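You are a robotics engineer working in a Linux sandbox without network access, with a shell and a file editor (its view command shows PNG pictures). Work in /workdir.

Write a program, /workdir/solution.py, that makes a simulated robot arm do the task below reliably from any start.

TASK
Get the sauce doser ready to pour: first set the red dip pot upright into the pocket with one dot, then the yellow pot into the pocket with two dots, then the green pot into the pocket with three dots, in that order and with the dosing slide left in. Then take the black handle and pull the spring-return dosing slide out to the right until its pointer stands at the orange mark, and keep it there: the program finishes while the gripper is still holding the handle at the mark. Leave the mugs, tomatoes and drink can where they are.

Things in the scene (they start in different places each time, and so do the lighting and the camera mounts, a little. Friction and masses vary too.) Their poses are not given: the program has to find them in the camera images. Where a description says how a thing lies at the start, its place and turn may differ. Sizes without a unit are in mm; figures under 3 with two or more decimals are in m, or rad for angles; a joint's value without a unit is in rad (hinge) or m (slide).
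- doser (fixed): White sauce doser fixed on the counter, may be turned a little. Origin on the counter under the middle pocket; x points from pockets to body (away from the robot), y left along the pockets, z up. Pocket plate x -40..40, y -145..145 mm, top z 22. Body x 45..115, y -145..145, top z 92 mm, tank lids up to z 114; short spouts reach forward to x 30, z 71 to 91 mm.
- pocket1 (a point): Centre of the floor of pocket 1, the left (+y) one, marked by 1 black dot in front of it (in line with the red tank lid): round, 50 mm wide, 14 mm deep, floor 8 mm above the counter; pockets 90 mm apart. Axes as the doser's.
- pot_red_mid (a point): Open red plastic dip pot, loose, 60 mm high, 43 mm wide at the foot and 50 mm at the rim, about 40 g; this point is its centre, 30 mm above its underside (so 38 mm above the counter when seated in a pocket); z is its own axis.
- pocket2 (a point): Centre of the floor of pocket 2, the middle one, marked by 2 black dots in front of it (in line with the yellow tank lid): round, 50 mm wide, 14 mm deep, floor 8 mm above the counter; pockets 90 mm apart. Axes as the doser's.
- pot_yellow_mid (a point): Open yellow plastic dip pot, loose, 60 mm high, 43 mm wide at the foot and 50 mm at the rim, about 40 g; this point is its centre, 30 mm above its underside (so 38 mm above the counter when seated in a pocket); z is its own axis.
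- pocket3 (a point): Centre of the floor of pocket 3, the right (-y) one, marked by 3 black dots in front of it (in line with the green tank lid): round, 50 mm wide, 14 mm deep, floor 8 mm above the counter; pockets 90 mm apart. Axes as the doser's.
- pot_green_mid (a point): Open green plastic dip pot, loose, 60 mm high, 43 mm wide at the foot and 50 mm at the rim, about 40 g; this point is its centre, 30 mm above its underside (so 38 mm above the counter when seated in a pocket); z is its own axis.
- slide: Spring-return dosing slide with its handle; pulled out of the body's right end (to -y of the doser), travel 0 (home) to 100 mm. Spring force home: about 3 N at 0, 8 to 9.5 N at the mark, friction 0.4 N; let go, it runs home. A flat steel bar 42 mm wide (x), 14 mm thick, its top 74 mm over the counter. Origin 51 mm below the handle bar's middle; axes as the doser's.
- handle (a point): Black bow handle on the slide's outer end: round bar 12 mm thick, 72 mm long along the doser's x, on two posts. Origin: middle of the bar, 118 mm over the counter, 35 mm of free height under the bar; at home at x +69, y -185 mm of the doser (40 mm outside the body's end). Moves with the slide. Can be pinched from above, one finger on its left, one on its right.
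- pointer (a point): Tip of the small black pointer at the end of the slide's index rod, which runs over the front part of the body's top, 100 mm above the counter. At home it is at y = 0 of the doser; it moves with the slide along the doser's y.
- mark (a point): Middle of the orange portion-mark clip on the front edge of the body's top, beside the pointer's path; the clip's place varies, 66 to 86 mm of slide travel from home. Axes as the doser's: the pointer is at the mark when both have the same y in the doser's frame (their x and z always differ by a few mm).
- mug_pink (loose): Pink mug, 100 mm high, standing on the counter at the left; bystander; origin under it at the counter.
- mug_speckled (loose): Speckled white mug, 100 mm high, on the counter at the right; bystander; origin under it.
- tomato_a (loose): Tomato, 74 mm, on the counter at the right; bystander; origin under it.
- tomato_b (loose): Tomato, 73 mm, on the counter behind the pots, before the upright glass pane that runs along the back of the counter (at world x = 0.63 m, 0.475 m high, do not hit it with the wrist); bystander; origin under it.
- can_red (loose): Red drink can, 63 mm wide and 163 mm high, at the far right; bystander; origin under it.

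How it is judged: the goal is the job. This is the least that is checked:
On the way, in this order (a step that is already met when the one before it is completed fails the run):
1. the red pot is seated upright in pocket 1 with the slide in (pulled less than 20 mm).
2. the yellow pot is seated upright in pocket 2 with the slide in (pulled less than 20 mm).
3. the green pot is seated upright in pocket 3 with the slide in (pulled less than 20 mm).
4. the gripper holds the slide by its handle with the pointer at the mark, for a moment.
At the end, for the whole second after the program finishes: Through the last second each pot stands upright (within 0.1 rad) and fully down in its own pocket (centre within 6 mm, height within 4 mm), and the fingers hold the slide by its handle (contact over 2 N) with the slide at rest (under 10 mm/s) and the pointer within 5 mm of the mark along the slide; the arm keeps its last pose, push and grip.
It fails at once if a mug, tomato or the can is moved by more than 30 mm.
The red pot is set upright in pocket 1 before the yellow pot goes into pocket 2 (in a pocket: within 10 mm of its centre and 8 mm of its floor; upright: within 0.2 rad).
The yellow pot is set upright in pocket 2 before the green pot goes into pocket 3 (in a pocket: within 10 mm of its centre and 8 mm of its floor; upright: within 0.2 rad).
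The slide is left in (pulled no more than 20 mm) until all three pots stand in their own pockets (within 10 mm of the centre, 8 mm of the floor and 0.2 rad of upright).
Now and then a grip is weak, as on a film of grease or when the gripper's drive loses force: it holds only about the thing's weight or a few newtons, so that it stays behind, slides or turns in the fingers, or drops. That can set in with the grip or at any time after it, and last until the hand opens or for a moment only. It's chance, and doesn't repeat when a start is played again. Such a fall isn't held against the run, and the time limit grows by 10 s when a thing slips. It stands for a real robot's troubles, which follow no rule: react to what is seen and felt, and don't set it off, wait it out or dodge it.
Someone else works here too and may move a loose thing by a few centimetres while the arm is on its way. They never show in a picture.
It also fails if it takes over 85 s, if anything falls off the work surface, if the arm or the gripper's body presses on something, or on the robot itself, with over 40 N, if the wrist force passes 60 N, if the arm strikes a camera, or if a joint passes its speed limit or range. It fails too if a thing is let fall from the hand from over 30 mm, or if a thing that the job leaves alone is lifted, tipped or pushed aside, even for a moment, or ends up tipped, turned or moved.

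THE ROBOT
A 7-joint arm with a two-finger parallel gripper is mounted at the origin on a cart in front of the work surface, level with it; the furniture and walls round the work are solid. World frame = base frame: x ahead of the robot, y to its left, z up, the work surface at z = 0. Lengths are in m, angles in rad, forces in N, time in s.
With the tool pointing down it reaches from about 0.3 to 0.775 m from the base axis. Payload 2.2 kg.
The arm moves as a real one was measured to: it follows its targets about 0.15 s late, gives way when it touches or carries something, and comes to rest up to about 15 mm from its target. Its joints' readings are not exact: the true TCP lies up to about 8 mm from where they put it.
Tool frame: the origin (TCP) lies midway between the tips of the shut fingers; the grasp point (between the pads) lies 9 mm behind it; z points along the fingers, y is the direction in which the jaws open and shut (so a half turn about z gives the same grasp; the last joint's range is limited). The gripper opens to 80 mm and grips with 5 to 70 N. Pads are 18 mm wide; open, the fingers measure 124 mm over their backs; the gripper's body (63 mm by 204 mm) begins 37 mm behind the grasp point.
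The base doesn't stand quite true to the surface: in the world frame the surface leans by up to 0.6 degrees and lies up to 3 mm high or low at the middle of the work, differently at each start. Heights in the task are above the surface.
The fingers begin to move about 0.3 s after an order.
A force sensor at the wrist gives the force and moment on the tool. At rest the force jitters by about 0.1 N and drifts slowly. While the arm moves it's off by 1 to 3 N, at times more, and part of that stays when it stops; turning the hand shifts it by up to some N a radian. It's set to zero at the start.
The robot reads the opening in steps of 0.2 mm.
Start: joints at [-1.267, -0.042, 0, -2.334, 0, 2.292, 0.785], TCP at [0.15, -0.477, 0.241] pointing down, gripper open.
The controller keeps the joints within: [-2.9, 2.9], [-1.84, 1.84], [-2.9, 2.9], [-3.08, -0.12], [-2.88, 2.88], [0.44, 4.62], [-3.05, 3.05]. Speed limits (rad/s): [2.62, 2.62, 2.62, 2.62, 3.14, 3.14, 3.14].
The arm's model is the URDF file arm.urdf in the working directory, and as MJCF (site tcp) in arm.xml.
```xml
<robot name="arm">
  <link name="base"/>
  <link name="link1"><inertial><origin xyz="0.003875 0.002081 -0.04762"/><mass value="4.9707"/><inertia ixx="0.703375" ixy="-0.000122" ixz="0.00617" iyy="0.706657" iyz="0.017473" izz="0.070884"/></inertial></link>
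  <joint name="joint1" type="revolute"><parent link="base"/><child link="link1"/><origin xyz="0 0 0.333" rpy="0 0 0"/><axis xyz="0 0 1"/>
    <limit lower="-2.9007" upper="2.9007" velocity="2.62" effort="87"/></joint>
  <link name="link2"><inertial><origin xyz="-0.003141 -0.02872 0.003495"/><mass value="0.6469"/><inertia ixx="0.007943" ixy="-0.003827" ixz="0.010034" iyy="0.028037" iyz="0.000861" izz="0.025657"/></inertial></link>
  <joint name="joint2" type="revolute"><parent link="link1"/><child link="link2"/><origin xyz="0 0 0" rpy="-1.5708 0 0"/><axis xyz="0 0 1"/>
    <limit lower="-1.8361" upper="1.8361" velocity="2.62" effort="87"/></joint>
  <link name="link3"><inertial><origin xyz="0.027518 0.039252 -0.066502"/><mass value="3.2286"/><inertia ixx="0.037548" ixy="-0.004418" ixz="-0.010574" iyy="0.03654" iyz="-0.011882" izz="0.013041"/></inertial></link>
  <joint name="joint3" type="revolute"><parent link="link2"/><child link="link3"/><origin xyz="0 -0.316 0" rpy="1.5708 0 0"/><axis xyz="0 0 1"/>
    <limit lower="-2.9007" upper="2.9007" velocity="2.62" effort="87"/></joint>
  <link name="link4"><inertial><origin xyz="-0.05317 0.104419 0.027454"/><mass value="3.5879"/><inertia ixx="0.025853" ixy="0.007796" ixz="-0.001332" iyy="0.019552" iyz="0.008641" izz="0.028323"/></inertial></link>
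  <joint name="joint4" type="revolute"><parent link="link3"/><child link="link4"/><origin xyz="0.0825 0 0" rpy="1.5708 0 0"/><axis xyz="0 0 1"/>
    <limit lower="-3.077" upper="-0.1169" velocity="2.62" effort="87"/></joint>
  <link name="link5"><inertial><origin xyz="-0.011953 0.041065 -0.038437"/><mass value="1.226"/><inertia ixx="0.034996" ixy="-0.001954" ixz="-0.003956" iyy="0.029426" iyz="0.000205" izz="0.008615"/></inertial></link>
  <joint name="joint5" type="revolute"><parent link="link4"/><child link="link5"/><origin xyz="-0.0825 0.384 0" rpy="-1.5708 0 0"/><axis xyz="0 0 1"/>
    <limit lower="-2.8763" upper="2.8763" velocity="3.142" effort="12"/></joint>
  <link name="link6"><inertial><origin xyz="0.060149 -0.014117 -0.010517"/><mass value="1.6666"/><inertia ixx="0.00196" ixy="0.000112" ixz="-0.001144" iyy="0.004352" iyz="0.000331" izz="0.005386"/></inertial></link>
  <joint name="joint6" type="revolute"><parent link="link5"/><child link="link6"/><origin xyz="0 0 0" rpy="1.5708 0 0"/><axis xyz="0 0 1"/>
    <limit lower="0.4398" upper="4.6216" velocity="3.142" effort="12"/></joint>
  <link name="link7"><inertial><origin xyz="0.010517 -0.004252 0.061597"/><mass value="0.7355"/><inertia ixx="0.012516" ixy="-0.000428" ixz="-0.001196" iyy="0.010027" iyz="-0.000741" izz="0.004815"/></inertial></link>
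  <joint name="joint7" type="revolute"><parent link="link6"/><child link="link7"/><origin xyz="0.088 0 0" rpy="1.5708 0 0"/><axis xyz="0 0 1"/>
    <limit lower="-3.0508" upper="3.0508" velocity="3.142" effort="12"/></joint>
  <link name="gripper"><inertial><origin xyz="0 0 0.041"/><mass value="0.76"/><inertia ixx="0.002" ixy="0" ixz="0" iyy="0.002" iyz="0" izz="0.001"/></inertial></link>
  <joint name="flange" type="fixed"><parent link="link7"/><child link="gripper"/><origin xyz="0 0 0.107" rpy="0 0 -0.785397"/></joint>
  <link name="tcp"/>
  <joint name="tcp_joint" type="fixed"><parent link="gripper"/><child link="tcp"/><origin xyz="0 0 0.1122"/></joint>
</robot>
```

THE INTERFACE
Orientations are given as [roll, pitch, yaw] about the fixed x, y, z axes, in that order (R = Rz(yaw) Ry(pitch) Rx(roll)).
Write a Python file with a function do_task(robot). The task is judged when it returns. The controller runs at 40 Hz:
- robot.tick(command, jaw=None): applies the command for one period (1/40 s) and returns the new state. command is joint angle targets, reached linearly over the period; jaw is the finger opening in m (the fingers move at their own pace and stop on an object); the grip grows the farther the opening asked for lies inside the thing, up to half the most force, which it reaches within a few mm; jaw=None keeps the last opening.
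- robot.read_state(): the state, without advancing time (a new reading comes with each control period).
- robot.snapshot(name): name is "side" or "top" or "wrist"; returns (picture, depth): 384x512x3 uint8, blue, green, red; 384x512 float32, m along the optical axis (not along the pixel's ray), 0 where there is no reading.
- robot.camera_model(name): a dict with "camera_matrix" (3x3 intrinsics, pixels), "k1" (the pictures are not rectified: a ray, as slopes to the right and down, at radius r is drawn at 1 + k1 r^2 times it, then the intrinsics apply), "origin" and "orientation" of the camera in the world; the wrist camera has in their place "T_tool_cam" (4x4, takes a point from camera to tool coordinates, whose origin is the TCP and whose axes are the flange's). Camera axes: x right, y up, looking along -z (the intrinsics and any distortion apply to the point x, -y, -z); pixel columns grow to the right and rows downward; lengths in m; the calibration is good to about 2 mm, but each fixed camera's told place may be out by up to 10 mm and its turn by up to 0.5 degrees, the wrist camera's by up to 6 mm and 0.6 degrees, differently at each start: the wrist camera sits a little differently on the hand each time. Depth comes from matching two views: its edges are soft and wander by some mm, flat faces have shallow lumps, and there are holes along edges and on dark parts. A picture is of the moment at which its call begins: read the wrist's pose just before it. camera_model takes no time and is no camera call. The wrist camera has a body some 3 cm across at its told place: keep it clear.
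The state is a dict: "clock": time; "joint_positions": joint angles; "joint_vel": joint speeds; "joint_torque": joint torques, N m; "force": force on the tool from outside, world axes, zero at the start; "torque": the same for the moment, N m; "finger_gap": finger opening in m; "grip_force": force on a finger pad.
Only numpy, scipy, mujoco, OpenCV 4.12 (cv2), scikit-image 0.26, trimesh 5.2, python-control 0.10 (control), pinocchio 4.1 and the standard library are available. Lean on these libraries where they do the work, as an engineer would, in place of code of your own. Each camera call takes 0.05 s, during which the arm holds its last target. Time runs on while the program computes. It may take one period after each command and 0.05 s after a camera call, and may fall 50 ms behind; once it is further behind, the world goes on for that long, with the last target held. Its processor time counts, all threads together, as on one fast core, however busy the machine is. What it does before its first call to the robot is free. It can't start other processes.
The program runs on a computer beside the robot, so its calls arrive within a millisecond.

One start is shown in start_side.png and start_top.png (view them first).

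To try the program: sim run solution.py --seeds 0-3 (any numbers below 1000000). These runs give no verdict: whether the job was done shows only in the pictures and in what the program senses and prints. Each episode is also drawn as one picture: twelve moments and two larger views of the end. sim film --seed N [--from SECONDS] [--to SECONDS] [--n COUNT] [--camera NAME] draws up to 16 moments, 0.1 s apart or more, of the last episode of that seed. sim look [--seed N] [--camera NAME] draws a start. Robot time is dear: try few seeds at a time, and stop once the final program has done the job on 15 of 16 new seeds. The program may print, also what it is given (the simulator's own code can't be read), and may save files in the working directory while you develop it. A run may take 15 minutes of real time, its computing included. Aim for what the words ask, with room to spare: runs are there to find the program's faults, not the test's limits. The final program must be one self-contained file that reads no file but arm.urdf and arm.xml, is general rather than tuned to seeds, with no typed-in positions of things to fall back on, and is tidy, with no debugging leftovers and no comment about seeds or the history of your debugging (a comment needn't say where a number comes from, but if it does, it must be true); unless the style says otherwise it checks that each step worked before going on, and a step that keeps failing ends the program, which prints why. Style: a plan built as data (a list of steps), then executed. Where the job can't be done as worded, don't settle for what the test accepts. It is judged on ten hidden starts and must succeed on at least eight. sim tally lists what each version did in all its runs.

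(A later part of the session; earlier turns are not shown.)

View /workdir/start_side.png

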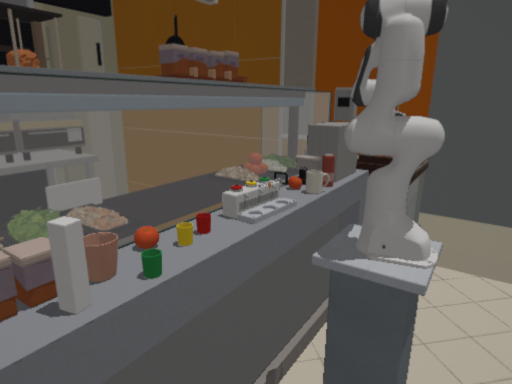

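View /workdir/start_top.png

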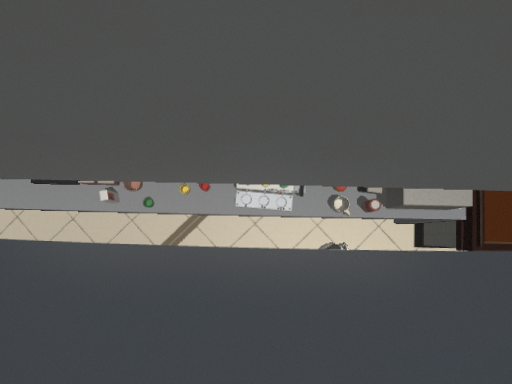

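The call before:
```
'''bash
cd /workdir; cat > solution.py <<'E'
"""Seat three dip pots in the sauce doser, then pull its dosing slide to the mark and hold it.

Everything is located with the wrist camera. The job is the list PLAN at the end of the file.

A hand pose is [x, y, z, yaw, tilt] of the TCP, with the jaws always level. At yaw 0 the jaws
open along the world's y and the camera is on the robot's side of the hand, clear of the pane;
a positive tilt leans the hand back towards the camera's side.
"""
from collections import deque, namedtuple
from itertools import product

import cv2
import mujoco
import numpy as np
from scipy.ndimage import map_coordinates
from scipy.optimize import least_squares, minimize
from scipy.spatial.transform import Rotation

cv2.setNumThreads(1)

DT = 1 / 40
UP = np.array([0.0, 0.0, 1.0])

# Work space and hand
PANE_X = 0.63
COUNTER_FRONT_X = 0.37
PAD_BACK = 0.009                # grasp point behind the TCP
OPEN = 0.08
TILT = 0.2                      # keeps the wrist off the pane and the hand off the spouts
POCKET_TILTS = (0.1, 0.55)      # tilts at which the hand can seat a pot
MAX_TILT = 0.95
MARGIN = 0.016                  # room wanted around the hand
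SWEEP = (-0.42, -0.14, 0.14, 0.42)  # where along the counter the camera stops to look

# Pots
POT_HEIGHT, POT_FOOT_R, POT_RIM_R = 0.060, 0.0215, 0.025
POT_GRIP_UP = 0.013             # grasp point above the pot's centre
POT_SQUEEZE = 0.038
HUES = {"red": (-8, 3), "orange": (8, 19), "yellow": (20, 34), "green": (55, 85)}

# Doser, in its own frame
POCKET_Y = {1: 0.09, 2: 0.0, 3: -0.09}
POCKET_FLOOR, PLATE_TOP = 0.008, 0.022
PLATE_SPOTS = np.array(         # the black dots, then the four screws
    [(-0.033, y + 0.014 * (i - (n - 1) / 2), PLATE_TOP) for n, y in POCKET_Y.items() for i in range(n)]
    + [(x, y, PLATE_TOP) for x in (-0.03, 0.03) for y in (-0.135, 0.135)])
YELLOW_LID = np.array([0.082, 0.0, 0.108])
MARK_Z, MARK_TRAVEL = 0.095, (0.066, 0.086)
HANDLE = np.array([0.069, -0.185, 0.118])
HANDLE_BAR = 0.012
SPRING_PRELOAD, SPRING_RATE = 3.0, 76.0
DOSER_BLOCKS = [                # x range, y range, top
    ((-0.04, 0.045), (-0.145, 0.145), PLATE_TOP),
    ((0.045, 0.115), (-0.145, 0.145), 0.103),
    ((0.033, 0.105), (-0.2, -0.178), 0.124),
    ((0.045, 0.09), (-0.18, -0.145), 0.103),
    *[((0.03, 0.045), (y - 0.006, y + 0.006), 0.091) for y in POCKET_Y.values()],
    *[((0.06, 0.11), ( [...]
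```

View /workdir/a.png

```text
[4.3037 0.7006 2.2611 0.5262] 0.08193278312683105
[ 0.4596 -0.0699 -0.004 ] -0.07225658394539194
doser [ 0.4615 -0.0649 -0.0054] -0.07181442920906886 0.029331207275390625
mark 0.07233919602967298
t 0.005700826644897461 0.0052869319915771484
   red Pot(centre=array([0.4744, 0.221 , 0.0295]), axis=array([-0.0365, -0.05  ,  0.9981]))
   green Pot(centre=array([0.5338, 0.1418, 0.031 ]), axis=array([-0.0777, -0.0201,  0.9968]))
doser [ 0.4704 -0.0639 -0.    ] -0.07191418629820777 0.019561767578125
mark 0.06920709806220801
t 0.005818843841552734 0.04929804801940918
   red Pot(centre=array([0.4822, 0.2267, 0.0352]), axis=array([-0.0608,  0.031 ,  0.9977]))
   yellow Pot(centre=array([0.4436, 0.4623, 0.0331]), axis=array([-0.0396, -0.0341,  0.9986]))
   green Pot(centre=array([0.5429, 0.1469, 0.0352]), axis=array([-0.0883,  0.0651,  0.994 ]))
the dots on the doser's plate cannot be made out
t 0.0062770843505859375 0.05864286422729492
   red Pot(centre=array([0.4943, 0.2202, 0.0312]), axis=array([-0.0589,  0.01  ,  0.9982]))
   green Pot(centre=array([0.5384, 0.1502, 0.0344]), axis=array([0.0026, 0.0104, 0.9999]))
the dots on the doser's plate cannot be made out
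t 0.006918191909790039 0.048386335372924805
doser [ 0.4665 -0.0592 -0.003 ] -0.06496757401740588 0.019257545471191406
mark 0.0707573137139495
t 0.007822275161743164 0.003411531448364258
doser [ 0.4634 -0.0615 -0.0043] -0.0657112946029709 0.01925516128540039
mark 0.073401408409904
t 0.009564399719238281 0.003947257995605469
0.0024378299713134766 51030
[-0.7059  1.4193  5.0804  0.0157] 0.06530094146728516
[ 0.4432 -0.1435 -0.0051] 0.020279359008514013
doser [ 0.4449 -0.1428 -0.0066] 0.020401128705340162 0.021994829177856445
mark 0.07700724394785632
t 0.00458216667175293 0.004578113555908203
   red Pot(centre=array([0.4667, 0.0972, 0.028 ]), axis=array([-0.0487,  0.0025,  0.9988]))
   green Pot(centre=array([0.5074, 0.3224, 0.0248]), axis=array([-0.0266,  0.0277,  0.9993]))
doser [ 0.4523 -0.1411 -0.0001] 0.021454366909551603 0.018564462661743164
the orange mark cannot be made out
t 0.005355358123779297 0.044539690017700195
   red Pot(centre=array([0.4739, 0.1025, 0.0334]), axis=array([-0.0562,  0.0513,  0.9971]))
   yellow Pot(centre=array([0.4913, 0.4549, 0.03  ]), axis=array([-0.0637, -0.0041,  0.998 ]))
   green Pot(centre=array([0.5133, 0.3263, 0.0323]), axis=array([-0.0795,  0.0139,  0.9967]))
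the dots on the doser's plate cannot be made out
t 0.006117820739746094 0.05574536323547363
   red Pot(centre=array([0.4572, 0.1271, 0.0285]), axis=array([-0.0482,  0.0475,  0.9977]))
   green Pot(centre=array([0.5091, 0.3303, 0.0265]), axis=array([-0.0755, -0.0227,  0.9969]))
the dots on the doser's plate cannot be made out
t 0.006911039352416992 0.04309964179992676
doser [ 0.4497 -0.1361 -0.0043] 0.028181086584659586 0.01966118812561035
mark 0.07468557865129366
t 0.0069963932037353516 0.00478053092956543
doser [ 0.4473 -0.1384 -0.0071] 0.023502852798628335 0.02015066146850586
mark 0.07746424320540865
t 0.009308576583862305 0.00527644157409668
0.002469778060913086 46231
[np.True_, np.True_, np.True_, np.True_, np.False_, np.False_]
```

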